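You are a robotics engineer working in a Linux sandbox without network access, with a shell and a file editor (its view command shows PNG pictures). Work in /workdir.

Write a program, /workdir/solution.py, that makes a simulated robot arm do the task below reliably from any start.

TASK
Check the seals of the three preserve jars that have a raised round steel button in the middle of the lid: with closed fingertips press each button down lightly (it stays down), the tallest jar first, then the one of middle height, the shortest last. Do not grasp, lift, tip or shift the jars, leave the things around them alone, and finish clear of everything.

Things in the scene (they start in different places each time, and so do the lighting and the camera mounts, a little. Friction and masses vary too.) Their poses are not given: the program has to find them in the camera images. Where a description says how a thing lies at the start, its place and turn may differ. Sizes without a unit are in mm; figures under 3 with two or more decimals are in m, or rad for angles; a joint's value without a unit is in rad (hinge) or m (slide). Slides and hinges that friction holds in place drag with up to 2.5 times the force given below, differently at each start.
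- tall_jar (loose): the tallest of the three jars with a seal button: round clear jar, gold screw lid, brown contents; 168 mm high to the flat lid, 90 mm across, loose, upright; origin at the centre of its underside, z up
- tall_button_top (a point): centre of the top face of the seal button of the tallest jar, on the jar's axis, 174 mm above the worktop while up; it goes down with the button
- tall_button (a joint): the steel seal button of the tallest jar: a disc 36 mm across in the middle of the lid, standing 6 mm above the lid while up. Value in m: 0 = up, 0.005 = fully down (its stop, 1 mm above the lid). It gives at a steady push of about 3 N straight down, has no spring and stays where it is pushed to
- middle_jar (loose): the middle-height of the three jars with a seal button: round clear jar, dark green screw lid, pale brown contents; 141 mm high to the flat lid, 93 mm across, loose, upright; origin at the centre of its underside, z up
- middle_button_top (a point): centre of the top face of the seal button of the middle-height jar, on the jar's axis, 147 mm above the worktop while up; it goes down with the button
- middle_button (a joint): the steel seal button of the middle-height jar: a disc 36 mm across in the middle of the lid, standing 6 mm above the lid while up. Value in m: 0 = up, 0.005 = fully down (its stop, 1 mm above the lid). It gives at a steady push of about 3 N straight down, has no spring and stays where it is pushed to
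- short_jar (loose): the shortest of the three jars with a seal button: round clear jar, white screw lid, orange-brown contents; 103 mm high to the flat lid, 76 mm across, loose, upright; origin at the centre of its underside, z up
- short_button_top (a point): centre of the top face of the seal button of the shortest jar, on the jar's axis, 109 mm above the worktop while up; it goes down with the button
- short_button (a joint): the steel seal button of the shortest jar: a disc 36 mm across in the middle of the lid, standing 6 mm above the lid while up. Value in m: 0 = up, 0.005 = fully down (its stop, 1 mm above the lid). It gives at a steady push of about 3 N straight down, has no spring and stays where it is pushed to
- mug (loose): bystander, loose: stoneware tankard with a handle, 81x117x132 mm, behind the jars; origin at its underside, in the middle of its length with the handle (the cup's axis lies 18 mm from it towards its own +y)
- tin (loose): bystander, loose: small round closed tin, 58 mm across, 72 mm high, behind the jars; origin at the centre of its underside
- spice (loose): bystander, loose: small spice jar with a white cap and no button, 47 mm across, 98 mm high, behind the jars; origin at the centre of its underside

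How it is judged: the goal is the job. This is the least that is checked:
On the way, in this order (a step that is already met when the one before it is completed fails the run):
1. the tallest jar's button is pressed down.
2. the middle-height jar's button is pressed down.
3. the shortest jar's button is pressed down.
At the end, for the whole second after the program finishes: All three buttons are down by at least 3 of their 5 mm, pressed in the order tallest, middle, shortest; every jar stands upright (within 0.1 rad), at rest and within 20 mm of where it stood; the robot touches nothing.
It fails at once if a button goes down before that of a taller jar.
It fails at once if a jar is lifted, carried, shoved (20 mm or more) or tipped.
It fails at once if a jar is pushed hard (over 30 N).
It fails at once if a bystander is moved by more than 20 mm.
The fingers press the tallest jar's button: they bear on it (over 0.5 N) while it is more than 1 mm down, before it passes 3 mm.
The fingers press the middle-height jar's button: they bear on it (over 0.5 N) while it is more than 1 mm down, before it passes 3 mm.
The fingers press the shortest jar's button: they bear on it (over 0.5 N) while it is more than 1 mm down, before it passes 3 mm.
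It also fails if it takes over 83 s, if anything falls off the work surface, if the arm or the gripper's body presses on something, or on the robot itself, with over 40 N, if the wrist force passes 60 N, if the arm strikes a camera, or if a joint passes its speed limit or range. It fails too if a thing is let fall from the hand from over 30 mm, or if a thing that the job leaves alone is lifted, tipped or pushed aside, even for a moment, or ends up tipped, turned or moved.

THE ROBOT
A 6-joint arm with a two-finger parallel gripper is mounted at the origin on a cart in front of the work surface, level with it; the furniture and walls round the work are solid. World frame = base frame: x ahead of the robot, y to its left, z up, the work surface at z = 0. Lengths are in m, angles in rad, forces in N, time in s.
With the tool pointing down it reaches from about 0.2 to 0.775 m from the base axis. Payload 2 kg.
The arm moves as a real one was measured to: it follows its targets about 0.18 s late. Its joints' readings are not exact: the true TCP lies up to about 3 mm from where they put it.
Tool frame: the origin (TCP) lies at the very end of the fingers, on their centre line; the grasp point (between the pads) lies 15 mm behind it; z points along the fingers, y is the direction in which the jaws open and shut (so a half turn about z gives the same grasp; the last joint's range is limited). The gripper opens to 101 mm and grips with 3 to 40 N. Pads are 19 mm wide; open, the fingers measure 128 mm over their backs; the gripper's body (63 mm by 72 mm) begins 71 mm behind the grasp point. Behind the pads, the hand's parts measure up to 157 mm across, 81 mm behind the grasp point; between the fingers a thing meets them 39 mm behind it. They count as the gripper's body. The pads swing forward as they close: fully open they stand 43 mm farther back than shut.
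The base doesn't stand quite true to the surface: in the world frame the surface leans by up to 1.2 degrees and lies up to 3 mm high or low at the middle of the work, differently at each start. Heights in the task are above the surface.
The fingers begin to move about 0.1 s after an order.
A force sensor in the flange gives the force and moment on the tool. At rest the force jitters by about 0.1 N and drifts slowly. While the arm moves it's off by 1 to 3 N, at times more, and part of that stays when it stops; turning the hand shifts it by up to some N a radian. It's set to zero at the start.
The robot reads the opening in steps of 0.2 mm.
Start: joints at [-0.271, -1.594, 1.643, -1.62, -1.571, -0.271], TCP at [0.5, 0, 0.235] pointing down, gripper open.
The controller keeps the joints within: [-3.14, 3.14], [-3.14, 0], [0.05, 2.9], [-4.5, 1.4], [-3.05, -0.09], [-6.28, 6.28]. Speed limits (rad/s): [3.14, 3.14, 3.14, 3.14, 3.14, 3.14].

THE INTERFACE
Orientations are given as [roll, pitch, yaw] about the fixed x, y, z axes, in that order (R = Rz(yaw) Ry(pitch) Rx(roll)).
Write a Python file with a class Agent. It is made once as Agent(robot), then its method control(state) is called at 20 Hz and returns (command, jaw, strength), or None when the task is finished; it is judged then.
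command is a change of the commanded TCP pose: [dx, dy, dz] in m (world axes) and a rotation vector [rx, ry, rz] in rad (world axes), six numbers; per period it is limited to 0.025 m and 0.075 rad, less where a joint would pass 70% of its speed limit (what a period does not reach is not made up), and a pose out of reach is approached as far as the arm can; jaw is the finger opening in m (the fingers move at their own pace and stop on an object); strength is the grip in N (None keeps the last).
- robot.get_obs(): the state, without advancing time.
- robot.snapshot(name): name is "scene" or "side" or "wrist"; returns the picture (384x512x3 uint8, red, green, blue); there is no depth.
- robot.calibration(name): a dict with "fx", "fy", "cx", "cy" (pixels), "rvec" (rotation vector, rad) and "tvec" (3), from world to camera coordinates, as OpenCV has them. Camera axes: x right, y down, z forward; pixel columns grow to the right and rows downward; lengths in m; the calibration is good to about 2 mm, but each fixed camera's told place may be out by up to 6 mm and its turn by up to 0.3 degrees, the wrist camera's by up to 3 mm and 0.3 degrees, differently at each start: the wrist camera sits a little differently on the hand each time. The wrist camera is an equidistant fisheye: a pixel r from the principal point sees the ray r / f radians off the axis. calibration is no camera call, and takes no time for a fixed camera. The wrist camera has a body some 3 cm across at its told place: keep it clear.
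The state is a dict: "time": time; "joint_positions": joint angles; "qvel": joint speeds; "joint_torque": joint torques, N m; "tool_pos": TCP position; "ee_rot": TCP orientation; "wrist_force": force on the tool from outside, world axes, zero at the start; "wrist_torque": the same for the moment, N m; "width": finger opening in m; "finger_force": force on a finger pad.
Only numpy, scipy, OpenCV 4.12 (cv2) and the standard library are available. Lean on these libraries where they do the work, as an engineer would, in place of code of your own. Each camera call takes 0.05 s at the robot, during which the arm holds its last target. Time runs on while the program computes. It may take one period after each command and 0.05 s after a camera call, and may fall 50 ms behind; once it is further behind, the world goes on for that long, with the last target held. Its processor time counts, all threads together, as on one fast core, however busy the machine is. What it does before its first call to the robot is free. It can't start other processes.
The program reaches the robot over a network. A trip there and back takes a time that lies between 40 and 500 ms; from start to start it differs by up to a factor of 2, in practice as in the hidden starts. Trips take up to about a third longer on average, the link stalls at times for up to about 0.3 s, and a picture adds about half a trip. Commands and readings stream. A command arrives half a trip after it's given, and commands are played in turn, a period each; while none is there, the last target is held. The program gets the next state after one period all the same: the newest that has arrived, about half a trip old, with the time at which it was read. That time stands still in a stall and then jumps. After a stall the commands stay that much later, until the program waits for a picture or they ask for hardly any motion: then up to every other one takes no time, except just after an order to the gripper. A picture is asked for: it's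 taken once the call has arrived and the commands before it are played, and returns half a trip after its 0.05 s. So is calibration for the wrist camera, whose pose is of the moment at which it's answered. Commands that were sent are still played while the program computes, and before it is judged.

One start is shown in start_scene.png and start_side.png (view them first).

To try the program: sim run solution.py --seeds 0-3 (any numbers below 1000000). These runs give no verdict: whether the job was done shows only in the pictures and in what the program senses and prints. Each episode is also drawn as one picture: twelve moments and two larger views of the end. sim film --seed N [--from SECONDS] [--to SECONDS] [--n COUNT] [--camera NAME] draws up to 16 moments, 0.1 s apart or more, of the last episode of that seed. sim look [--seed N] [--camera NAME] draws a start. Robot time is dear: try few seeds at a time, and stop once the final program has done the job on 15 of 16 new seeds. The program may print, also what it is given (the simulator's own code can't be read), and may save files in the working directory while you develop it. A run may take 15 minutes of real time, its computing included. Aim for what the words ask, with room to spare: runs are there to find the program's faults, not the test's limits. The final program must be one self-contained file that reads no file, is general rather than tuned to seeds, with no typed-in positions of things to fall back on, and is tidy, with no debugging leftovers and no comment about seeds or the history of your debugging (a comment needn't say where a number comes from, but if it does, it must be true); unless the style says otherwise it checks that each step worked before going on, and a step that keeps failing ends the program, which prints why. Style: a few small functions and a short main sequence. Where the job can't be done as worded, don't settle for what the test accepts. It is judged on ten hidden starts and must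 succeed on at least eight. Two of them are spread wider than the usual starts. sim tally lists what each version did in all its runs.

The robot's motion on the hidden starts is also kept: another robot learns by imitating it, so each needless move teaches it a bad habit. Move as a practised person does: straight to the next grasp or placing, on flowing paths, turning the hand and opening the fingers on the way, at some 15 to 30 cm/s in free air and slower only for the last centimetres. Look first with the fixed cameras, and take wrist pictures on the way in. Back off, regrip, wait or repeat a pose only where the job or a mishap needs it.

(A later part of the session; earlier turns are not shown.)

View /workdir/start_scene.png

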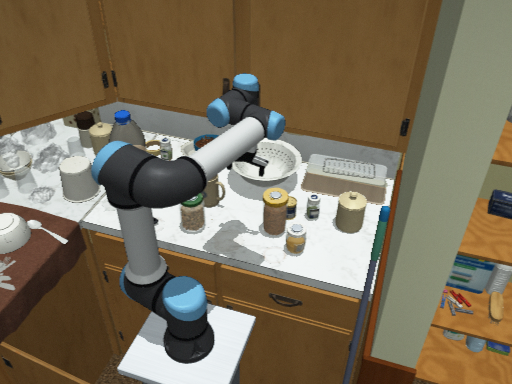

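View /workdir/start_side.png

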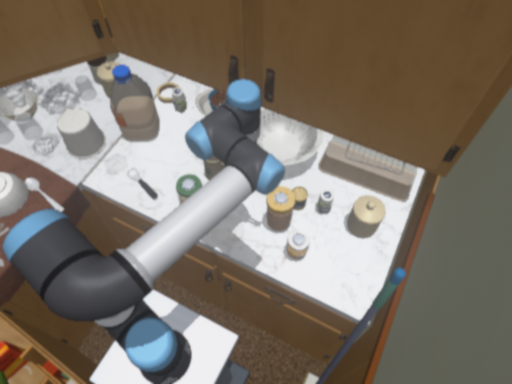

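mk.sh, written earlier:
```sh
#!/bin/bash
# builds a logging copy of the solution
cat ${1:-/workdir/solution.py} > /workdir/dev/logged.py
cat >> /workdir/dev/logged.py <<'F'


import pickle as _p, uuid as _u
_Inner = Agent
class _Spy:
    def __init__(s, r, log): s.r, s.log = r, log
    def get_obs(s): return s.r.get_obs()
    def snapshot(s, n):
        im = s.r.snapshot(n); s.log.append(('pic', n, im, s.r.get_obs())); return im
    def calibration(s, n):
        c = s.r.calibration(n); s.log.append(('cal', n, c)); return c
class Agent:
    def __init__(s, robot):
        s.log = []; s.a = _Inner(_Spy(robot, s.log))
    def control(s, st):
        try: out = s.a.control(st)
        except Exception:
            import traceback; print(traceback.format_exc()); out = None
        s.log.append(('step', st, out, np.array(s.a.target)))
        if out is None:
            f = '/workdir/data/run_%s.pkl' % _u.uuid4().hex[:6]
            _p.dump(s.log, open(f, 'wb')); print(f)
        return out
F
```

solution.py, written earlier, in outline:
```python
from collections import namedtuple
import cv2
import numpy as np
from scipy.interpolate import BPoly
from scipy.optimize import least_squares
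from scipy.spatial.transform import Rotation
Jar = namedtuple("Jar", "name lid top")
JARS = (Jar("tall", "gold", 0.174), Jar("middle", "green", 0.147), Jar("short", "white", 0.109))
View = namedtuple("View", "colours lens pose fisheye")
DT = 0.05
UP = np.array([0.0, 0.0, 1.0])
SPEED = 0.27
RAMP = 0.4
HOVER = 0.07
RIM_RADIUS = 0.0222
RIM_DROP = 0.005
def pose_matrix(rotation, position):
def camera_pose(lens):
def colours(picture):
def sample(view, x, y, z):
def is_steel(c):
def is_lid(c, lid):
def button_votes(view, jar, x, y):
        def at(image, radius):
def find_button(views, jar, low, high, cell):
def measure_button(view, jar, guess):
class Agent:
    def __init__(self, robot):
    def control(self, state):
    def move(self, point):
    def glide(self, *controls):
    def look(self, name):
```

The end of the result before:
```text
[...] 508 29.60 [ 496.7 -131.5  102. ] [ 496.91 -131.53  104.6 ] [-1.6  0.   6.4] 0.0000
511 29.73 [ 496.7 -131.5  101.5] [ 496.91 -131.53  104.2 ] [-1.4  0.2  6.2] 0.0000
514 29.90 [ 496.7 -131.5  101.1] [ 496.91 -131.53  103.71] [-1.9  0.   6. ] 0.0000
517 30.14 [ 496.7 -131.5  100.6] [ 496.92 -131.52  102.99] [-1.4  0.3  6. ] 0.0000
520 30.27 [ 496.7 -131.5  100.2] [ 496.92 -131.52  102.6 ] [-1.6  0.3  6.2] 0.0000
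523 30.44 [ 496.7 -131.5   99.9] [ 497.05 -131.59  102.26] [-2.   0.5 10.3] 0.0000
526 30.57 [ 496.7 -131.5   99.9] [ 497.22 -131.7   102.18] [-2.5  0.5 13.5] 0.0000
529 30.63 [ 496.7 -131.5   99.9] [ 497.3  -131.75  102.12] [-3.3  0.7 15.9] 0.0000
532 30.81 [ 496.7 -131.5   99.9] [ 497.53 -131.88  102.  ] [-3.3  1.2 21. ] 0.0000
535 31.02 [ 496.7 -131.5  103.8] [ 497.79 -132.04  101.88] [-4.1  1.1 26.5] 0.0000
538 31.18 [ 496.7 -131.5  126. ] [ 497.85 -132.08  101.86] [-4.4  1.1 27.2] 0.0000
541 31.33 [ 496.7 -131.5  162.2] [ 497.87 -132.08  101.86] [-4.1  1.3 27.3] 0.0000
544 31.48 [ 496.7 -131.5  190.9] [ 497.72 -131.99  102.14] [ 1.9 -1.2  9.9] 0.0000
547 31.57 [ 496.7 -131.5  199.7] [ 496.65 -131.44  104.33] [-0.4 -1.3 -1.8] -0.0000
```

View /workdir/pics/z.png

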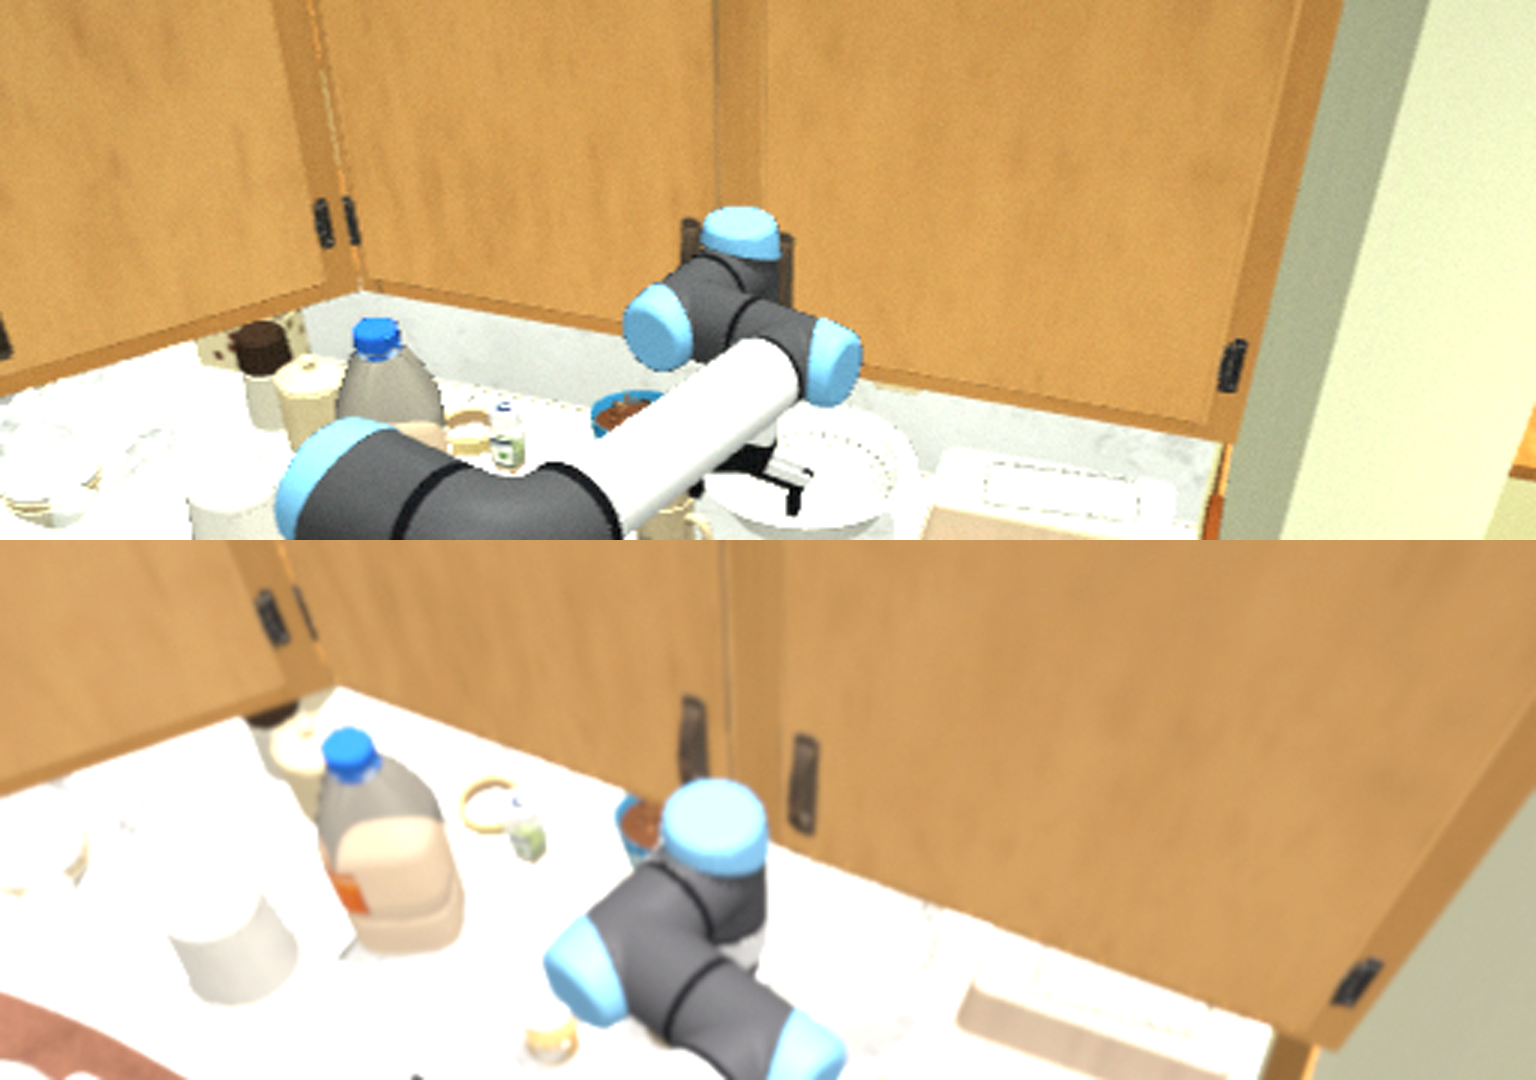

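```bash
cd /workdir; python3 - <<'E'
import pickle,cv2,numpy as np,sys
sys.path.insert(0,'.')
d=pickle.load(open('data/start_000.pkl','rb'))
def P(c):return np.array([[c['fx'],0,c['cx']],[0,c['fy'],c['cy']],[0,0,1]])@np.c_[cv2.Rodrigues(c['rvec'])[0],c['tvec']]
for nm,a,b in (('hinge R',(1233,366),(1357,982)),('door corner R',(1205,422),(1305,1031)),('corner L',(362,290),(340,686)),('handle L top',(690,222),(693,700)),('handle R top',(786,237),(805,738)),('hinge L',(352,221),(305,612)),('canister knob',(1067,570),(0,0)))[:-1]:
    a=(np.float64(a)-1)/3;b=(np.float64(b)-[1,541])/3
    X=cv2.triangulatePoints(P(d['scene'][1]),P(d['side'][1]),a,b);print(nm,(X[:3]/X[3]).T.round(3))
from solution import *
L=pickle.load(open('data/run_631bbe.pkl','rb'))
cal=[e[2] for e in L if e[0]=='cal' and e[1]=='wrist'][0]
pics=[e for e in L if e[0]=='pic' and e[1]=='wrist']
G=[(.543,.19,.174),(.47,.022,.147),(.498,-.131,.109)]
for e in pics:
    pose=camera_pose(cal);pose[:3,3]+=e[3]['tool_pos']-pics[0][3]['tool_pos']
    v=View(colours(e[2]),cal,pose,True);print('cam',pose[:3,3])
    for j,g in zip(JARS,G):
        try:measure_button(v,j,np.array(g))
        except Exception as x:print(x)
E
```

```text
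hinge R [[ 0.721 -0.483  0.42 ]]
door corner R [[ 0.707 -0.467  0.353]]
corner L [[0.737 0.606 0.309]]
handle L top [[0.706 0.131 0.499]]
handle R top [[0.706 0.019 0.499]]
hinge L [[0.725 0.595 0.417]]
cam [ 0.58420991 -0.00196265  0.40846904]
tall score 0.99 rays 72 62 fit [0.54195 0.20251 0.02242]
middle score 1.00 rays 72 72 fit [0.46952 0.01948 0.02245]
short score 1.00 rays 72 72 fit [ 0.49923 -0.13395  0.02133]
cam [0.62721821 0.19997951 0.41748549]
tall score 0.79 rays 60 54 fit [0.53977 0.19959 0.02226]
middle score 1.00 rays 72 72 fit [0.46789 0.01967 0.02266]
short score 0.74 rays 72 59 fit [ 0.49768 -0.13212  0.02101]
cam [0.55222373 0.02004483 0.39050365]
tall score 0.59 rays 62 52 fit [0.54288 0.2015  0.02235]
middle score 1.00 rays 72 72 fit [0.46953 0.01905 0.02231]
short score 0.48 rays 72 72 fit [ 0.49879 -0.13387  0.02146]
cam [ 0.58221    -0.13295364  0.35253181]
tall score 0.00 rays 0 0 fit [0.473  0.12   0.0222]
middle score 0.93 rays 72 72 fit [0.47158 0.01891 0.02259]
short score 0.84 rays 72 72 fit [ 0.50078 -0.1355   0.02154]
```

```bash
cd /workdir; cat > solution.py <<'E'
"""Press the seal buttons of three preserve jars with closed fingertips, tallest first.

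A button is found as a steel disc inside a lid of the right colour, measured in a wrist
picture, and pressed by feel until it meets its stop.
"""
from collections import deque, namedtuple

import cv2
import numpy as np
from scipy.interpolate import BSpline
from scipy.optimize import least_squares
from scipy.spatial.transform import Rotation

# top: height of the raised button; rim: radius of the steel ring round it, as it shows on that lid
Jar = namedtuple("Jar", "name lid top rim")
JARS = (Jar("tall", "gold", 0.174, 0.0220),
        Jar("middle", "green", 0.147, 0.0223),
        Jar("short", "white", 0.109, 0.0217))
View = namedtuple("View", "colours lens rotation position fisheye")

WORKTOP = (0.33, -0.48), (0.72, 0.45)   # corners of the area that is searched
RIM_DROP = 0.005        # the ring lies this far below the raised button's top
MAX_SLANT = 0.75        # a button is measured only in a picture taken this near to overhead
SEARCH_SHIFTS = (0.2, -0.2)     # sideways, to look for a jar that no picture shows
TRIES = 4

DT = 0.05
UP = np.array([0.0, 0.0, 1.0])
SPEED, RAMP = 0.26, 0.5         # in free air, and the time taken to reach that speed
CREEP = 0.008           # speed of the press
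CLEARANCE = 0.05        # of the fingertips over the jars they pass
HOVER = 0.07            # from this height the fingers do not hide the button
MARGIN = 0.007          # the creep starts this far above the measured button
STROKE = 0.005
GIVE = 0.001            # commanded past the stop; the arm yields by about this at 10 N
TOUCH, RELEASE, STOP_RISE, FIRM = 1.7, 0.7, 2.0, 10.0   # forces


class Failure(Exception):
    """A step that did not work; the message says why."""


def colours(picture):
    """Log blueness, greenness and lightness relative to the worktop; the first two ignore shadows."""
    log = np.log(cv2.GaussianBlur(picture.astype(np.float32), (0, 0), 0.7) + 4)
    light = log.mean(axis=2)
    pale = (light >= np.percentile(light, 75)) & (np.ptp(log, axis=2) < 0.3)
    red, green, blue = cv2.split(log - np.median(log[pale], axis=0))
    return cv2.merge([blue - (red + green) / 2, green - red, (red + green + blue) / 3])


def make_view(picture, lens, fisheye=False, shift=0.0):
    rotation = Rotation.from_rotvec(lens["rvec"]).as_matrix()
    return View(colours(picture), lens, rotation, shift - rotation.T @ lens["tvec"], fisheye)


def sample(view, x, y, z):
    """The colours seen at a grid of world points, NaN outside the picture."""
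    p = (np.dstack(np.broadcast_arrays(x, y, z)) - view.position) @ view.rotation.T
    off_axis = np.hypot(p[..., 0], p[..., 1]) + 1e-9
    scale = np.arctan2(off_axis, p[..., 2]) / off_axis if view.fisheye else 1 / p[..., 2]
    u = view.lens["cx"] + view.lens["fx"] * scale * p[..., 0]
    v = view.lens["cy"] + view.lens["fy"] * scale * p[..., 1]
    return cv2.remap(view.colours, np.float32(u), np.float32(v), cv2.INTER_LINEAR,
                     borderValue=(np.nan,) * 3)


def is_steel(colour):
    blue, green, light = cv2.split(colour)
    return (abs(blue - 0.03) < 0.055) & (abs(green) < 0.06) & (light > -1.2)


def is_steel_in_lid(inner, outer, lid):
    """Where the inner colour is the button's and the outer colour is the lid's."""
    blue, green, light = cv2.split(outer)
    if lid == "gold":
        match = (blue < -0.15) & (abs(green + 0.12) < 0.12) & (light > -1.1)
    elif lid == "green":
        match = (green > 0.12) & (blue < 0.0)
    else:
        match = ((abs(blue + 0.015) < 0.045) & (abs(green) < 0.06)
                 & (inner[..., 0] - blue > 0.022) & (light - inner[..., 2] > 0.05))
    return match & is_steel(inner)


def button_votes(view, jar, x, y):
    """For each grid point, the share of directions in which it looks like the button's centre."""
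    colour, cell = sample(view, x, y, jar.top - RIM_DROP / 2), y[0, 1] - y[0, 0]
    votes = np.zeros(colour.shape[:2])
    for angle in np.arange(16) * np.pi / 8:
        shifts = np.outer([0.004, 0.011, 0.027], [np.cos(angle), np.sin(angle)]) / cell
        core, inner, outer = (np.roll(colour, s, (0, 1)) for s in np.rint(shifts).astype(int))
        votes += is_steel(core) & is_steel_in_lid(inner, outer, jar.lid)
    return cv2.GaussianBlur(votes / 16, (0, 0), 0.003 / cell)


def find_button(views, jar, area=WORKTOP, cell=0.003, rejected=()):
    """The rough place of the jar's button, or None."""
    (x0, y0), (x1, y1) = area
    x, y = np.ogrid[x0:x1:cell, y0:y1:cell]
    score = sum(button_votes(view, jar, x, y) ** 2 for view in views)
    for point in rejected:
        score[np.hypot(x - point[0], y - point[1]) < 0.04] = 0
    i, j = np.unravel_index(score.argmax(), score.shape)
    return np.array([x[i, 0], y[0, j], jar.top]) if score[i, j] > 0.2 else None


def fit_rim(view, jar, centre):
    """Circle (x, y, radius) of the steel ring at the jar's nominal height, or None."""
    angle, radius = np.arange(72)[:, None] * np.pi / 36, np.arange(0.011, 0.029, 0.00025)
    x, y = centre[0] + radius * np.cos(angle), centre[1] + radius * np.sin(angle)
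    colour = cv2.blur(sample(view, x, y, jar.top - RIM_DROP), (5, 1))
    inner, outer = colour[:, 2:3], colour[:, -6:-5]
    rays = np.flatnonzero(is_steel_in_lid(inner, outer, jar.lid))
    if len(rays) < 24:
        return None
    steel = colour[:, :-6, 0] > (inner[..., 0] + outer[..., 0]) / 2
    edge = steel.shape[1] - 1 - steel[rays, ::-1].argmax(axis=1)
    fit = least_squares(lambda c: np.hypot(x[rays, edge] - c[0], y[rays, edge] - c[1]) - c[2],
                        [*centre[:2], jar.rim], loss="cauchy", f_scale=0.0004)
    return fit.x, np.sum(abs(fit.fun) < 0.0008)


def measure_button(view, jar, guess):
    """The top of the button from one wrist picture, or None if that does not show it well."""
    circle = find_button([view], jar, (guess[:2] - 0.06, guess[:2] + 0.06), 0.002)
    for _ in range(2):
        fit = None if circle is None else fit_rim(view, jar, circle)
        if fit is None:
            return None
        circle, support = fit
    ray = np.array([*circle[:2], jar.top - RIM_DROP]) - view.position
    button = view.position + ray * jar.rim / circle[2] + RIM_DROP * UP  # its size gives the range
    slant = np.arctan2(np.hypot(*ray[:2]), -ray[2])
    return button if support >= 40 and slant < MAX_SLANT and abs(button[2] - jar.top) < 0.02 else None


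def route(start, goal, obstacles):
    """Points of a rounded path up, over the jar tops that lie on the way, and down to the goal."""
    line = np.linspace(start[:2], goal[:2], 50)
    passed = [top[2] for top in obstacles if np.linalg.norm(line - top[:2], axis=1).min() < 0.12]
    height = max(start[2], goal[2], max(passed, default=0) + CLEARANCE)
    bend = 0.1 / max(np.linalg.norm(line[-1] - line[0]), 0.2)
    level = [[*(line[0] + (line[-1] - line[0]) * s), height] for s in (0, bend, 1 - bend, 1)]
    spline = BSpline([0, 0, 0, 1, 2, 3, 4, 4, 4], np.array([start, *level, goal]), 2)
    return spline(np.linspace(0, 4, 200))


def pace(path):
    """One point of the path for each period, with a soft start and stop."""
    arc = np.r_[0, np.linalg.norm(np.diff(path, axis=0), axis=1).cumsum()]
    duration = max(arc[-1] / SPEED, 0.6 * RAMP) + RAMP
    t = np.arange(DT / 2, duration, DT)
    done = np.cumsum(np.sin(np.pi / 2 * np.minimum(np.minimum(t, duration - t) / RAMP, 1)) ** 2)
    return np.column_stack([np.interp(done / done[-1] * arc[-1], arc, axis) for axis in path.T])


class Agent:
    """The hand keeps its starting orientation; each step is a generator of commands."""

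    def __init__(self, robot):
        self.robot = robot
        self.forces = deque(maxlen=30)
        self.pressed = []
        self.steps = self.main()

    def control(self, state):
        self.state = state
        self.forces.append(state["wrist_force"][2])
        return next(self.steps, None)

    def follow(self, points):
        for point in points:
            step, self.target = point - self.target, point
            yield [*step, 0.0, 0.0, 0.0], 0.0, 20.0

    def travel(self, goal, *tops):
        yield from self.follow(pace(route(self.target, goal, [*self.pressed, *tops])))

    def wrist_view(self):
        picture = self.robot.snapshot("wrist")
        return make_view(picture, self.wrist_lens, True, self.robot.get_obs()["tool_pos"] - self.home)

    def look_from(self, point):
        yield from self.travel(point)
        yield from self.follow([point] * 5)     # the arm lags behind its target
        self.views.append(self.wrist_view())

    def locate(self, jar):
        """Measure the button in the pictures at hand, going for a closer one only if need be."""
        shifts, rejected = list(SEARCH_SHIFTS), []
        for _ in range(TRIES):
            guess = find_button(self.views, jar, rejected=rejected)
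            if guess is None and not shifts:
                break
            if guess is None:
                yield from self.look_from(self.home + [0, shifts.pop(0), 0])
                continue
            wrist_views = [view for view in self.views if view.fisheye]
            nearest = min(wrist_views, key=lambda view: np.linalg.norm(view.position - guess))
            button = None if ALWAYS else measure_button(nearest, jar, guess)
            if button is None:
                yield from self.look_from(guess + HOVER * UP)
                button = measure_button(self.views[-1], jar, guess)
            if button is not None:
                return button
            rejected.append(guess)
        raise Failure(f"the {jar.name} jar's button was not found")

    def press(self, button):
        """Creep down until the stop is felt; return how far the button went.

        Readings come late, so the target is never put more than one stroke below the lowest
        height at which the fingers are known to be free: no delay can then build up a hard push.
        """
        start = free = self.target[2]
        loads, waited = [], 0
        while self.target[2] > button[2] - STROKE - 2 * MARGIN and waited < 200:
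            z = self.state["tool_pos"][2]
            if not loads:
                unloaded = np.median(self.forces)
            push = self.forces[-1] - unloaded
            if push > FIRM or (free - z > 0.8 * STROKE and loads and push > np.median(loads) + STOP_RISE):
                return free - z
            if z < start + GIVE and push > (RELEASE if loads else TOUCH):
                loads.append(push)
            else:
                free, loads, waited = min(free, z), [], 0
            floor = free - STROKE - GIVE * (1 + waited // 20 / 2)
            waited += self.target[2] < floor + 1e-6
            yield from self.follow([self.target - np.clip(self.target[2] - floor, 0, CREEP * DT) * UP])
        return 0.0

    def main(self):
        self.home = self.target = np.array(self.state["tool_pos"])
        self.views = [make_view(self.robot.snapshot(name), self.robot.calibration(name))
                      for name in ("scene", "side")]
        self.wrist_lens = self.robot.calibration("wrist")
        self.views.append(self.wrist_view())
        try:
            for jar in JARS:
                button = yield from self.locate(jar)
                yield from self.travel(button + MARGIN * UP, button)
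                travel = yield from self.press(button)
                print(f"{jar.name}: button at {button.round(4)}, went down {1000 * travel:.1f} mm, stop {self.state['tool_pos'][2]:.4f}")
                self.pressed.append(button)
        except Failure as failure:
            print("Stopped:", failure)
        yield from self.travel(np.array([*self.target[:2], JARS[0].top + CLEARANCE]))
ALWAYS = True
E
dev/mk.sh; sim run dev/logged.py --seeds 0,1,3,4
```

```text
seed 0: ran (22.82 s)
  peaks (forces smoothed over 0.04 s; joint_speed as a share of its limit): {'wrist_N': 10.71, 'joint_speed': 0.19}
  printed:
    tall: button at [ 0.5101 -0.239   0.1761], went down 5.2 mm, stop 0.1703
    middle: button at [0.57   0.0353 0.1526], went down 5.2 mm, stop 0.1463
    short: button at [0.4626 0.2309 0.1167], went down 5.4 mm, stop 0.1103
    /workdir/data/run_6e593b.pkl
seed 1: ran (21.77 s, 0.05 s of it while the program computed)
  peaks (forces smoothed over 0.04 s; joint_speed as a share of its limit): {'wrist_N': 12.51, 'joint_speed': 0.17}
  printed:
    tall: button at [0.4936 0.0655 0.1758], went down 5.4 mm, stop 0.1709
    middle: button at [ 0.4811 -0.3646  0.1497], went down 5.3 mm, stop 0.1450
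    short: button at [0.5696 0.2874 0.1101], went down 5.2 mm, stop 0.1050
    /workdir/data/run_079da3.pkl
seed 3: ran (20.55 s, 0.05 s of it while the program computed)
  peaks (forces smoothed over 0.04 s; joint_speed as a share of its limit): {'wrist_N': 10.11, 'joint_speed': 0.19}
  printed:
    tall: button at [ 0.5393 -0.0741  0.1722], went down 5.2 mm, stop 0.1672
    middle: button at [ 0.4832 -0.2291  0.1431], went down 5.3 mm, stop 0.1381
    short: button at [0.52   0.1874 0.1089], went down 5.3 mm, stop 0.1033
    /workdir/data/run_a8ad2e.pkl
seed 4: ran (19.97 s, 0.05 s of it while the program computed)
  peaks (forces smoothed over 0.04 s; joint_speed as a share of its limit): {'wrist_N': 12.35, 'joint_speed': 0.18}
  printed:
    tall: button at [0.459  0.2243 0.1753], went down 5.2 mm, stop 0.1735
    middle: button at [0.4955 0.0353 0.1491], went down 5.3 mm, stop 0.1466
    short: button at [ 0.5468 -0.2808  0.1127], went down 5.3 mm, stop 0.1097
    /workdir/data/run_96aa17.pkl
seed 0 drawn, picture: /workdir/pics/film_9_0.png
seed 1 drawn, picture: /workdir/pics/film_9_1.png
seed 3 drawn, picture: /workdir/pics/film_9_3.png
seed 4 drawn, picture: /workdir/pics/film_9_4.png
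4 run
```

View /workdir/pics/film_9_1.png

```bash
cd /workdir; cat > dev/ana.py <<'E'
import pickle,sys,glob,numpy as np;sys.path.insert(0,'.')
import solution as S
from solution import *
np.set_printoptions(suppress=True,linewidth=220,precision=1)
def load(f):
    L=pickle.load(open(f,'rb'));cal={}
    for e in L:
        if e[0]=='cal':cal.setdefault(e[1],e[2])
    st=[e for e in L if e[0]=='step'];home=st[0][1]['tool_pos']
    V=[make_view(e[2],cal[e[1]],e[1]=='wrist',(e[3]['tool_pos']-home) if e[1]=='wrist' else 0.) for e in L if e[0]=='pic']
    P=np.array([e[1]['tool_pos'] for e in st]);F=np.array([e[1]['wrist_force'][2] for e in st]);T=np.array([e[3] for e in st])
    stops=[]
    for j in JARS:
        m=np.flatnonzero((abs(P[:,2]-j.top+.005)<.013)&(F>4));stops.append(m[P[m,2].argmin()])
    return V,P,F,T,stops
if __name__=='__main__':
  for f in sys.argv[1:]:
    V,P,F,T,stops=load(f);print(f)
    for j,k in zip(JARS,stops):
        top=P[k]+[0,0,.0052]
        print(' ',j.name,top*1e3,'peak %.1f'%F[k-10:k+10].max());print('    F',F[k-58:k+6])
        for v in V[2:]:
            S.MAX_SLANT=2
            b=measure_button(v,j,top);r=top-v.position
            if b is not None:print('     slant %.2f sup %d'%(np.arctan2(np.hypot(*r[:2]),-r[2]),fit_rim(v,j,v.position+(b-v.position)*(j.top-v.position[2])/(b[2]-v.position[2]))[1]),(b-top)*1e3)
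E
python3 dev/ana.py data/run_{6e593b,079da3,a8ad2e,96aa17}.pkl
```

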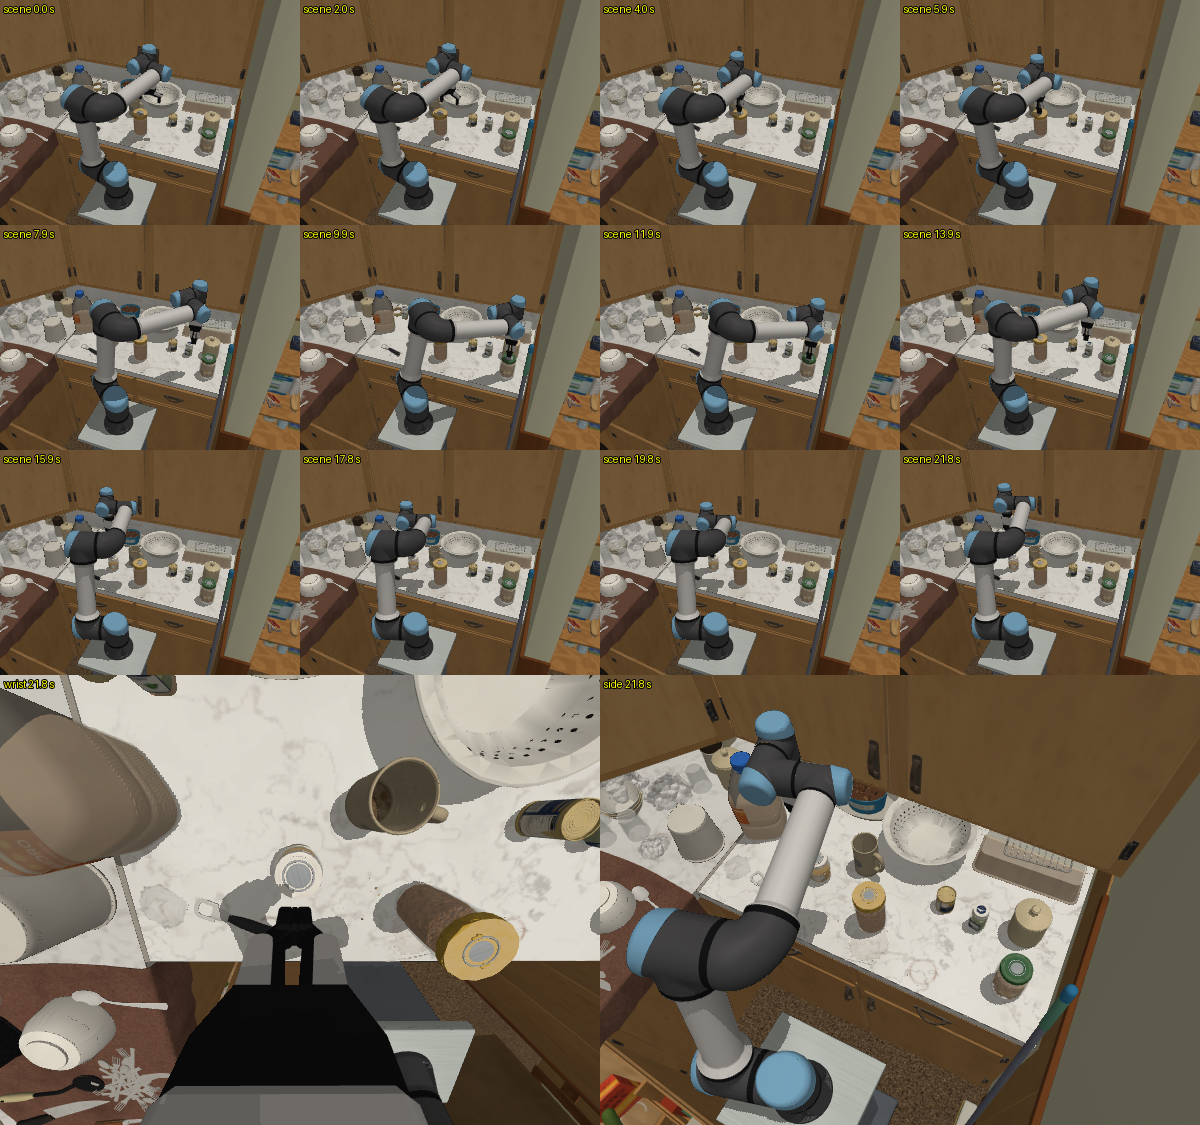

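```text
data/run_6e593b.pkl
  tall [ 510.3 -239.   175.4] peak 10.0
    F [ 0.4  0.3  1.1  1.1  0.6  1.2 -0.3  0.2 -0.  -0.8 -0.5 -0.6  0.2 -0.2 -0.1  0.3 -0.1 -0.1  0.3  0.  -0.2 -0.4 -0.3  0.2  0.  -0.1 -0.1 -0.6 -0.1  0.2  0.1 -0.4 -0.2 -0.2 -0.1  4.9  4.9  5.1  5.   4.6  4.8  4.8  4.7
  4.9  5.2  5.1  5.2  5.3  6.8  8.7  9.1  9.5  9.5  9.6  9.8  9.9  9.8  9.9 10.   9.9  8.3  5.6  1.5  0.3]
     slant 0.82 sup 65 [-2.3 -2.2 -4.2]
     slant 0.32 sup 67 [-0.3  0.1  0.4]
     slant 0.96 sup 51 [-3.  -2.  -4.6]
  middle [570.2  35.4 151.4] peak 10.2
    F [ 0.5  0.6  0.7  0.7  0.5  0.6 -0.6 -0.6  0.6  0.   0.  -1.4 -0.2 -0.9  0.4 -0.3  0.2  0.  -0.1  0.1 -0.2  0.1 -0.1 -0.   0.2  0.2  0.3  0.2  0.   0.2  0.5 -0.  -0.1  0.2  0.3  0.1  0.1  0.1  3.9  4.   3.9  3.5  3.7
  3.7  4.2  4.1  4.3  4.   3.9  6.5  8.4  8.9  9.5  9.6 10.   9.9 10.  10.  10.1 10.2 10.  10.2  9.2  7.7]
     slant 0.15 sup 72 [-0.5 -0.8  1.6]
     slant 0.34 sup 65 [-0.2 -0.1  1.1]
     slant 0.78 sup 56 [-1.9 -1.  -1.6]
  short [462.8 231.  115.5] peak 9.3
    F [-0.8 -0.1 -0.1  0.7  0.5 -0.5 -0.8  0.3 -0.  -0.6 -0.2 -0.4 -0.7 -0.6 -0.6 -0.3  0.   0.1  0.5  0.8  0.6  0.2  0.  -0.1 -0.  -0.1 -0.2 -0.1 -0.5 -0.1  0.1  0.1 -0.1  0.   2.9  5.3  5.   5.3  5.2  5.5  5.6  5.9  6.1
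  6.   6.   5.6  5.7  5.8  7.3  8.4  8.8  9.   9.   9.2  9.2  9.3  9.2  9.2  9.3  9.3  9.1  8.7  7.   1.7]
     slant 0.73 sup 72 [ 1.3 -0.5  4.4]
     slant 0.79 sup 72 [1.9 0.1 4. ]
     slant 0.34 sup 60 [-0.2 -0.1  1.1]
data/run_079da3.pkl
  tall [493.8  65.5 176.1] peak 9.7
    F [-0.2 -0.3 -0.1 -0.3 -0.4 -0.4 -0.4 -0.2 -0.2  0.6  0.4  0.9 -0.4 -0.9 -0.3 -1.2 -0.4 -0.6 -0.4 -0.9 -0.6 -0.7 -0.5 -0.1 -0.3  0.   0.1 -0.1 -0.2 -0.3  0.1 -0.1  0.1  0.   0.   0.2  0.7  0.7  0.6  0.4  0.5  4.3  4.9
  4.8  4.8  4.5  4.6  4.6  4.7  4.5  4.7  4.6  4.4  4.3  5.2  8.3  9.   8.5  9.2  9.5  9.5  9.5  9.7  8.7]
     slant 0.45 sup 63 [ 0.6 -0.5  1.1]
     slant 0.34 sup 55 [-0.2  0.  -0.3]
  middle [ 481.4 -364.9  150.2] peak 13.1
    F [ 0.4 -0.6 -0.2 -0.6 -0.4 -0.   0.6  0.6  0.4  0.3  0.3  0.3  0.3  0.5  0.8  0.3  0.3  0.1  0.   0.4  6.1  7.4  7.2  7.4  7.2  7.2  6.8  7.2  7.3  7.1  6.8  6.9  7.3  7.4  7.1  7.1  7.9  8.1  8.4  8.1  8.   8.   8.3
  8.2  8.3  8.4  8.2  8.2  8.4  8.1  8.2  8.3  9.9 11.3 12.2 12.3 12.7 12.8 13.1 13.  12.5  8.8 -0.2  0.2]
     slant 0.34 sup 59 [-0.2  0.3 -0.5]
  short [569.9 287.5 110.1] peak 8.5
    F [ 0.6  0.6  0.4  0.4  0.4  0.3  1.2  1.3  0.9  1.  -0.6 -0.6 -0.4 -1.5 -0.2  0.7 -0.6 -0.3 -0.1  0.1 -0.5  0.2  0.2  0.3  0.5  0.4  0.3  0.2  0.5  0.8  1.   0.9  0.5  0.8  0.7  0.8  0.8  1.2  4.6  4.2  4.2  3.9  3.7
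  4.3  4.1  4.3  4.1  3.8  3.9  4.1  4.3  6.8  7.5  8.1  8.1  8.4  8.2  8.4  8.5  5.8 -0.1 -1.2 -0.9 -2. ]
     slant 0.63 sup 61 [ 0.   4.2 -3.5]
     slant 0.33 sup 57 [-0.4 -0.1 -0.1]
data/run_a8ad2e.pkl
  tall [539.6 -74.2 172.3] peak 10.2
    F [-1.1 -1.  -1.  -0.8 -0.7 -0.6 -0.6  0.  -0.3 -0.6  0.8  0.4 -0.4 -0.6 -0.8 -1.3 -0.4 -1.5 -0.4 -0.8 -1.1 -1.4 -1.2 -1.  -0.8 -1.3 -1.  -1.3 -0.9 -1.1 -0.8 -0.9 -1.  -0.9 -0.8 -0.9 -0.2 -0.2  0.4  3.4  2.8  3.   3.2
  3.3  3.2  3.7  3.8  3.8  3.5  3.4  3.5  4.   7.9  9.   9.5  9.7  9.9 10.   9.9 10.1 10.2  9.9  8.3  4.6]
     slant 0.35 sup 66 [-0.9 -0.3 -1.5]
     slant 0.32 sup 60 [-0.2  0.  -0.1]
     slant 0.63 sup 66 [ 0.8 -0.3  1.3]
  middle [ 483.5 -229.2  143.3] peak 8.0
    F [-1.4 -1.4 -1.4 -1.2 -1.2 -0.2 -0.   0.   0.2  0.6  1.  -0.2 -0.2 -0.9  0.1 -0.2 -0.7 -1.2 -0.8 -0.2 -0.5 -0.8 -1.1 -0.3 -0.4 -0.7 -0.4 -0.8 -1.4 -0.7 -0.3 -0.7 -0.8 -0.9 -1.  -1.2 -0.6 -0.5  4.1  4.3  3.8  3.9  3.5
  3.6  4.   3.8  3.8  3.2  3.2  3.7  3.1  3.   6.7  7.   7.6  7.8  7.8  7.8  7.9  7.9  8.   7.1  2.8 -0.4]
     slant 0.75 sup 72 [-1.5  1.6 -0.3]
     slant 0.64 sup 72 [-0.8  1.2  0.3]
     slant 0.33 sup 70 [-0.3  0.1 -0.3]
  short [520.3 187.5 108.4] peak 8.8
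    F [-1.  -1.  -0.7 -0.4  0.6  0.7 -0.1  0.4 -0.2 -1.3 -1.2 -1.  -2.2 -2.8 -0.8 -0.8 -0.3  0.4  0.1 -0.3 -0.4 -0.  -0.5 -0.6 -0.8 -0.7 -0.7 -1.  -1.2 -1.2 -0.5 -0.2 -0.3 -0.5 -0.1  3.8  3.6  4.1  3.4  3.8  3.8  3.9  4.
  3.3  3.7  3.9  3.6  3.5  3.6  6.9  7.6  8.1  8.5  8.6  8.6  8.6  8.8  8.8  8.7  8.5  6.4  1.3 -1.3 -2. ]
     slant 0.59 sup 71 [-0.1  1.4  0.3]
     slant 0.74 sup 62 [0.2 2.5 0.4]
     slant 0.33 sup 61 [-0.3 -0.1  0.4]
data/run_96aa17.pkl
  tall [459.3 224.3 178.6] peak 12.4
    F [ 0.4  0.4  0.4  0.4  0.5  0.2  0.3  0.2  0.3  0.4  0.4 -0.  -0.   0.4  0.3  0.2  0.5  0.8  1.3 -0.  -0.5 -0.4  0.1 -0.2 -0.6 -0.5  0.4  0.4  0.5 -0.1  0.3  0.4  0.3  0.2 -0.  -0.3 -0.4  0.   0.   7.   7.1  7.4  7.
  7.2  7.7  7.8  7.6  7.   7.3  7.4  7.1 10.4 10.5 10.7 11.4 12.  12.  12.2 12.1 12.1 12.4 12.2 11.8  3.5]
     slant 0.84 sup 67 [ 1.  -0.2 -1.4]
     slant 0.34 sup 53 [-0.2 -0.1 -3.3]
     slant 0.81 sup 65 [ 1.2 -1.5 -1.9]
  middle [495.7  35.2 151.8] peak 10.7
    F [ 0.5  0.6  0.6  0.7  0.7  0.5  0.6  0.7  0.6  0.5  0.8  0.3  0.7  0.9  0.9  0.6  1.9  1.1  0.3  0.3  0.2 -1.   0.6  0.  -0.1 -0.2  0.5  0.7  0.6  0.2  0.2 -0.2  0.1 -0.2  0.3  0.7  0.4  0.4  4.1  4.1  4.2  4.1  4.3
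  4.1  4.2  4.1  4.4  4.   3.9  3.3  3.6  7.8  9.1 10.  10.1 10.4 10.5 10.7 10.6 10.5 10.4  8.9  2.9  0.6]
     slant 0.36 sup 72 [-0.2  0.8 -1.6]
     slant 0.62 sup 72 [-1.5  3.2 -1.6]
     slant 0.33 sup 63 [-0.3  0.1 -2.7]
  short [ 547.  -281.   114.9] peak 8.4
    F [-0.  -0.1 -0.1  0.2 -0.1 -0.   0.1  0.2 -0.  -0.   0.3  0.4  0.   0.8  0.5  1.   0.7  0.5 -0.3 -0.1 -0.1  0.2  0.4  0.3  0.3  0.6  1.1  0.8  0.1 -0.2  0.4 -0.2  0.1  0.1 -0.5 -0.2  0.2  0.6  4.4  4.8  4.4  4.1  4.
  4.5  4.3  4.2  4.3  4.   4.2  4.6  4.3  4.4  4.5  4.5  6.3  7.3  7.5  8.1  8.3  8.4  8.2  8.1  8.2  8.1]
     slant 0.76 sup 70 [-2.4 -1.3 -7.7]
     slant 0.33 sup 60 [-0.2  0.2 -2.1]
```

```bash
cd /workdir; mkdir -p looks; time (for s in $(seq 100 159); do for c in scene side wrist; do p=$(sim look --seed $s --camera $c | awk '/picture/{print $2}'); mv $p looks/${s}_$c.png; done; done); ls looks | wc -l
cat > dev/looks.py <<'E'
import pickle,cv2,numpy as np,glob,sys;sys.path.insert(0,'.')
ref=pickle.load(open('data/start_002.pkl','rb'));sift=cv2.SIFT_create(contrastThreshold=.02)
def cal(n,im):
    c=ref[n][1]
    if n=='wrist':return c
    k0,d0=sift.detectAndCompute(ref[n][0],None);k1,d1=sift.detectAndCompute(im,None)
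    m=[a for a,b in cv2.BFMatcher().knnMatch(d0,d1,k=2) if a.distance<.75*b.distance]
    K=np.array([[c['fx'],0,c['cx']],[0,c['fy'],c['cy']],[0,0,1]]);R=cv2.Rodrigues(c['rvec'])[0];o=-R.T@c['tvec']
    p0=np.array([k0[a.queryIdx].pt for a in m]);p1=np.array([k1[a.trainIdx].pt for a in m])
    r=np.c_[p0,np.ones(len(m))]@np.linalg.inv(K).T@R;X=o+r*((.08-o[2])/r[:,2:])
    ok=(X[:,0]>.3)&(X[:,0]<1.05)&(X[:,1]>-.5)&(X[:,1]<1.)
    _,rv,tv,inl=cv2.solvePnPRansac(X[ok],p1[ok],K,None,reprojectionError=2.,iterationsCount=500)
    return dict(c,rvec=rv.ravel(),tvec=tv.ravel())
out={}
for s in range(100,160):
    out[s]={}
    for n in('scene','side','wrist'):
        im=cv2.imread(f'looks/{s}_{n}.png')[...,::-1].copy();out[s][n]=(im,cal(n,im))
pickle.dump(out,open('data/looks.pkl','wb'))
E
python3 dev/looks.py
cat > dev/t2.py <<'E'
import sys,pickle,time;sys.path.insert(0,'.')
import solution as S
from solution import *
D=pickle.load(open('data/looks.pkl','rb'));tiles=[];G=[]
for s,d in D.items():
    V=[make_view(*d[n],n=='wrist') for n in('scene','side','wrist')];line=f'{s} '
    (x0,y0),(x1,y1)=WORKTOP;x,y=np.ogrid[x0:x1:.003,y0:y1:.003]
    for j in JARS:
        sc=sum(button_votes(v,j,x,y)**2 for v in V);i,k=np.unravel_index(sc.argmax(),sc.shape);m=sc.max();g=np.array([x[i,0],y[0,k],j.top])
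        sc[np.hypot(x-g[0],y-g[1])<.05]=0
        b=measure_button(V[2],j,g)
        line+=' | %.3f %6.3f %.2f/%.2f %s%s'%(g[0],g[1],m,sc.max(),'   -- ' if b is None else '%+5.1f '%((b[2]-j.top)*1e3),'!!' if m<.35 or sc.max()>.2 else '  ')
        if m>.35:G.append(g)
    print(line)
print(np.min(G,0),np.max(G,0))
E
python3 dev/t2.py
```

```text
180
100  | 0.444 -0.216 1.31/0.20    -- !! | 0.531  0.174 0.76/0.39  +2.3 !! | 0.612 -0.096 0.89/0.12  +4.6   
101  | 0.639 -0.180 1.29/0.12  +3.2    | 0.447  0.036 1.13/0.10  -0.1    | 0.579  0.195 0.94/0.39  -0.5 !!
102  | 0.618 -0.051 1.33/0.23  -6.1 !! | 0.486 -0.174 1.06/0.81  -3.6 !! | 0.546  0.198 0.87/0.18  -0.3   
103  | 0.441 -0.240 1.03/0.12    --    | 0.576  0.135 1.55/0.09  -0.1    | 0.432  0.084 0.54/0.27  -2.4 !!
104  | 0.462  0.222 0.74/0.28    -- !! | 0.546 -0.216 1.31/0.11  -1.5    | 0.555 -0.075 1.39/0.34  -2.6 !!
105  | 0.555 -0.063 1.29/0.16  +2.2    | 0.531  0.228 0.75/0.18  +9.1    | 0.522 -0.243 1.11/0.31  +5.1 !!
106  | 0.555 -0.168 1.63/0.24  -3.7 !! | 0.525  0.243 0.05/0.04    -- !! | 0.459 -0.066 1.53/0.12  -3.9   
107  | 0.444 -0.270 1.10/0.20    --    | 0.456 -0.093 1.01/0.11  +3.3    | 0.621  0.213 0.63/0.16  +0.9   
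108  | 0.498 -0.321 0.82/0.31    -- !! | 0.420 -0.120 0.86/0.07    --    | 0.483  0.147 1.18/0.08  +2.3   
109  | 0.462 -0.105 1.03/0.23  +5.2 !! | 0.456  0.204 0.90/0.08  +3.5    | 0.423  0.003 0.93/0.12  +1.4   
110  | 0.510 -0.333 0.74/0.17    --    | 0.489  0.249 0.76/0.09    --    | 0.513 -0.036 0.93/0.08  +0.7   
111  | 0.585 -0.234 0.15/0.14    -- !! | 0.459  0.222 0.77/0.05    --    | 0.483  0.057 0.40/0.06  +1.9   
112  | 0.510  0.174 0.81/0.25  -3.3 !! | 0.573 -0.141 1.26/0.12  +1.7    | 0.492 -0.078 0.66/0.17  -5.3   
113  | 0.600  0.111 1.12/0.24  +3.5 !! | 0.507 -0.186 1.82/0.13  +5.2    | 0.510  0.219 1.41/0.10  +4.8   
114  | 0.456 -0.033 1.46/0.24  -2.7 !! | 0.471  0.111 1.57/0.08  -1.9    | 0.705  0.084 0.10/0.08    -- !!
115  | 0.471 -0.051 1.02/0.23  -3.8 !! | 0.423 -0.189 0.92/0.31  +1.2 !! | 0.561  0.321 0.87/0.10    --   
116  | 0.462 -0.129 1.24/0.76  -0.4 !! | 0.420  0.045 1.08/0.20  +4.0 !! | 0.525  0.279 0.57/0.14    --   
117  | 0.510  0.126 0.77/0.19  +3.3    | 0.459 -0.072 0.80/0.08  -0.3    | 0.567 -0.216 0.67/0.26  -6.9 !!
118  | 0.666  0.435 0.25/0.20    -- !! | 0.513  0.078 1.29/0.08  +1.7    | 0.453 -0.120 1.38/0.37  -6.6 !!
119  | 0.537 -0.006 0.76/0.16  +1.8    | 0.552  0.276 0.36/0.05    --    | 0.507 -0.264 0.77/0.08  -2.8   
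120  | 0.471  0.087 1.06/0.17  -1.4    | 0.462 -0.051 1.23/0.10  +1.6    | 0.474 -0.291 1.06/0.11    --   
121  | 0.684  0.438 0.52/0.15    --    | 0.600 -0.021 1.58/0.09  +2.0    | 0.570 -0.255 1.75/0.34  -5.6 !!
122  | 0.483 -0.171 1.45/0.76  -1.1 !! | 0.486  0.180 0.90/0.46  +1.8 !! | 0.534 -0.045 0.92/0.78  -3.8 !!
123  | 0.621  0.198 0.19/0.17    -- !! | 0.453 -0.081 0.77/0.19  +6.4    | 0.561 -0.162 0.92/0.71  +1.8 !!
124  | 0.615 -0.048 1.47/0.23  -3.5 !! | 0.516  0.297 0.04/0.01    -- !! | 0.465 -0.156 1.24/0.21  -5.1 !!
125  | 0.486  0.051 1.49/0.09  +0.0    | 0.582  0.372 0.50/0.05    --    | 0.576 -0.183 0.78/0.18  +1.7   
126  | 0.489  0.159 0.98/0.26  -1.2 !! | 0.528 -0.132 1.53/0.20  +5.5    | 0.504  0.006 1.61/0.10  -0.8   
127  | 0.441 -0.168 1.19/0.26  -6.7 !! | 0.480  0.204 0.83/0.06  +4.9    | 0.528  0.087 1.52/0.15  -2.0   
128  | 0.534 -0.204 1.34/0.25  -4.2 !! | 0.618  0.129 1.22/0.08  +3.3    | 0.477  0.063 1.49/0.08  -1.6   
129  | 0.621 -0.078 0.63/0.16  +0.1    | 0.639  0.372 0.55/0.04    --    | 0.537 -0.303 0.83/0.17    --   
130  | 0.582  0.408 0.29/0.14    -- !! | 0.498 -0.357 0.85/0.05    --    | 0.444 -0.066 1.18/0.22  +1.1 !!
131  | 0.471 -0.258 0.80/0.21    -- !! | 0.594  0.153 0.79/0.19  +1.8    | 0.477  0.087 0.84/0.10  -1.5   
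132  | 0.534 -0.336 0.82/0.62    -- !! | 0.444  0.255 0.75/0.36    -- !! | 0.477  0.069 1.84/0.20  +2.6   
133  | 0.438 -0.045 1.22/0.18  +1.5    | 0.480  0.144 1.10/0.11  +5.2    | 0.459 -0.273 0.75/0.22    -- !!
134  | 0.501  0.249 0.63/0.18    --    | 0.543  0.123 0.88/0.11  -0.5    | 0.411 -0.174 0.96/0.11 -13.8   
135  | 0.531 -0.069 1.10/0.16  -2.6    | 0.513 -0.225 0.97/0.08  +1.8    | 0.486  0.108 1.00/0.10 -10.1   
136  | 0.483  0.069 0.95/0.25  -0.2 !! | 0.480  0.216 0.81/0.29  +7.1 !! | 0.465 -0.138 0.28/0.11    -- !!
137  | 0.558  0.024 0.11/0.11    -- !! | 0.411 -0.117 0.84/0.15    --    | 0.480  0.078 0.56/0.26    -- !!
138  | 0.447 -0.126 0.44/0.29  -3.2 !! | 0.600 -0.006 0.79/0.10  -1.0    | 0.438  0.228 0.82/0.40  -3.1 !!
139  | 0.468  0.177 1.01/0.19  +5.8    | 0.477 -0.096 1.48/0.12  +5.5    | 0.630 -0.204 1.50/0.10  -2.8   
140  | 0.600  0.135 0.17/0.17    -- !! | 0.474 -0.297 0.80/0.08    --    | 0.600 -0.015 0.81/0.08  +0.7   
141  | 0.486  0.078 1.20/0.19  +7.7    | 0.534  0.195 0.74/0.06 +11.9    | 0.498 -0.093 0.89/0.14  +4.1   
142  | 0.645  0.336 0.41/0.22    -- !! | 0.546 -0.225 1.19/0.17  -2.0    | 0.432  0.147 0.49/0.09 +12.2   
143  | 0.465  0.003 1.35/0.27  -2.8 !! | 0.552 -0.198 1.12/0.11  -7.5    | 0.453  0.153 1.02/0.09  +3.8   
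144  | 0.564 -0.114 1.42/0.27  -2.6 !! | 0.438 -0.369 0.36/0.07    --    | 0.525  0.096 0.95/0.08    --   
145  | 0.420 -0.042 1.51/0.18  +2.6    | 0.570  0.288 0.81/0.04    --    | 0.438 -0.294 1.17/0.08    --   
146  | 0.510 -0.030 1.06/0.18  +0.7    | 0.549 -0.162 0.82/0.09  +5.7    | 0.483  0.177 1.54/0.10  -3.5   
147  | 0.621  0.195 0.81/0.19  +1.4    | 0.600 -0.327 0.77/0.67    -- !! | 0.552  0.090 1.26/0.14  -0.4   
148  | 0.444  0.120 0.78/0.22  +9.0 !! | 0.603 -0.210 1.14/0.12  -3.9    | 0.474  0.246 0.88/0.70  +4.8 !!
149  | 0.423  0.075 0.99/0.18  +3.1    | 0.534  0.291 0.83/0.04    --    | 0.564 -0.273 1.15/0.09  -9.6   
150  | 0.441 -0.171 0.78/0.18    --    | 0.519  0.180 0.75/0.25  -0.6 !! | 0.426  0.015 0.65/0.16  -1.2   
151  | 0.582 -0.198 0.78/0.13  +0.1    | 0.561 -0.045 0.78/0.05  +0.3    | 0.492  0.150 0.70/0.07  -2.8   
152  | 0.528  0.114 1.34/0.17  +2.9    | 0.426 -0.306 1.28/0.09    --    | 0.519 -0.012 1.73/0.10  +0.3   
153  | 0.555  0.309 0.73/0.15    --    | 0.423 -0.075 0.92/0.08  +2.3    | 0.459 -0.366 0.69/0.10    --   
154  | 0.531 -0.228 0.80/0.22    -- !! | 0.609 -0.057 0.80/0.05  -0.4    | 0.576  0.138 0.81/0.19  +2.7   
155  | 0.510 -0.102 1.45/0.22  -1.6 !! | 0.414 -0.312 1.14/0.08    --    | 0.423  0.177 0.32/0.08    -- !!
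156  | 0.462 -0.048 0.78/0.42  +0.2 !! | 0.483 -0.264 0.74/0.19    --    | 0.501  0.141 0.80/0.28  -1.2 !!
157  | 0.498 -0.168 0.79/0.22  -2.5 !! | 0.570  0.054 0.96/0.09  +2.7    | 0.372  0.375 0.48/0.39    -- !!
158  | 0.630  0.144 0.72/0.18  -2.2    | 0.531  0.252 0.69/0.05    --    | 0.474 -0.288 1.64/0.13    --   
159  | 0.534 -0.285 0.70/0.13    --    | 0.540  0.066 1.03/0.06  -3.5    | 0.552  0.237 0.68/0.57 -11.9 !!
[ 0.372 -0.369  0.109] [0.684 0.438 0.174]

real	4m37.470s
user	0m4.875s
sys	0m1.298s
```

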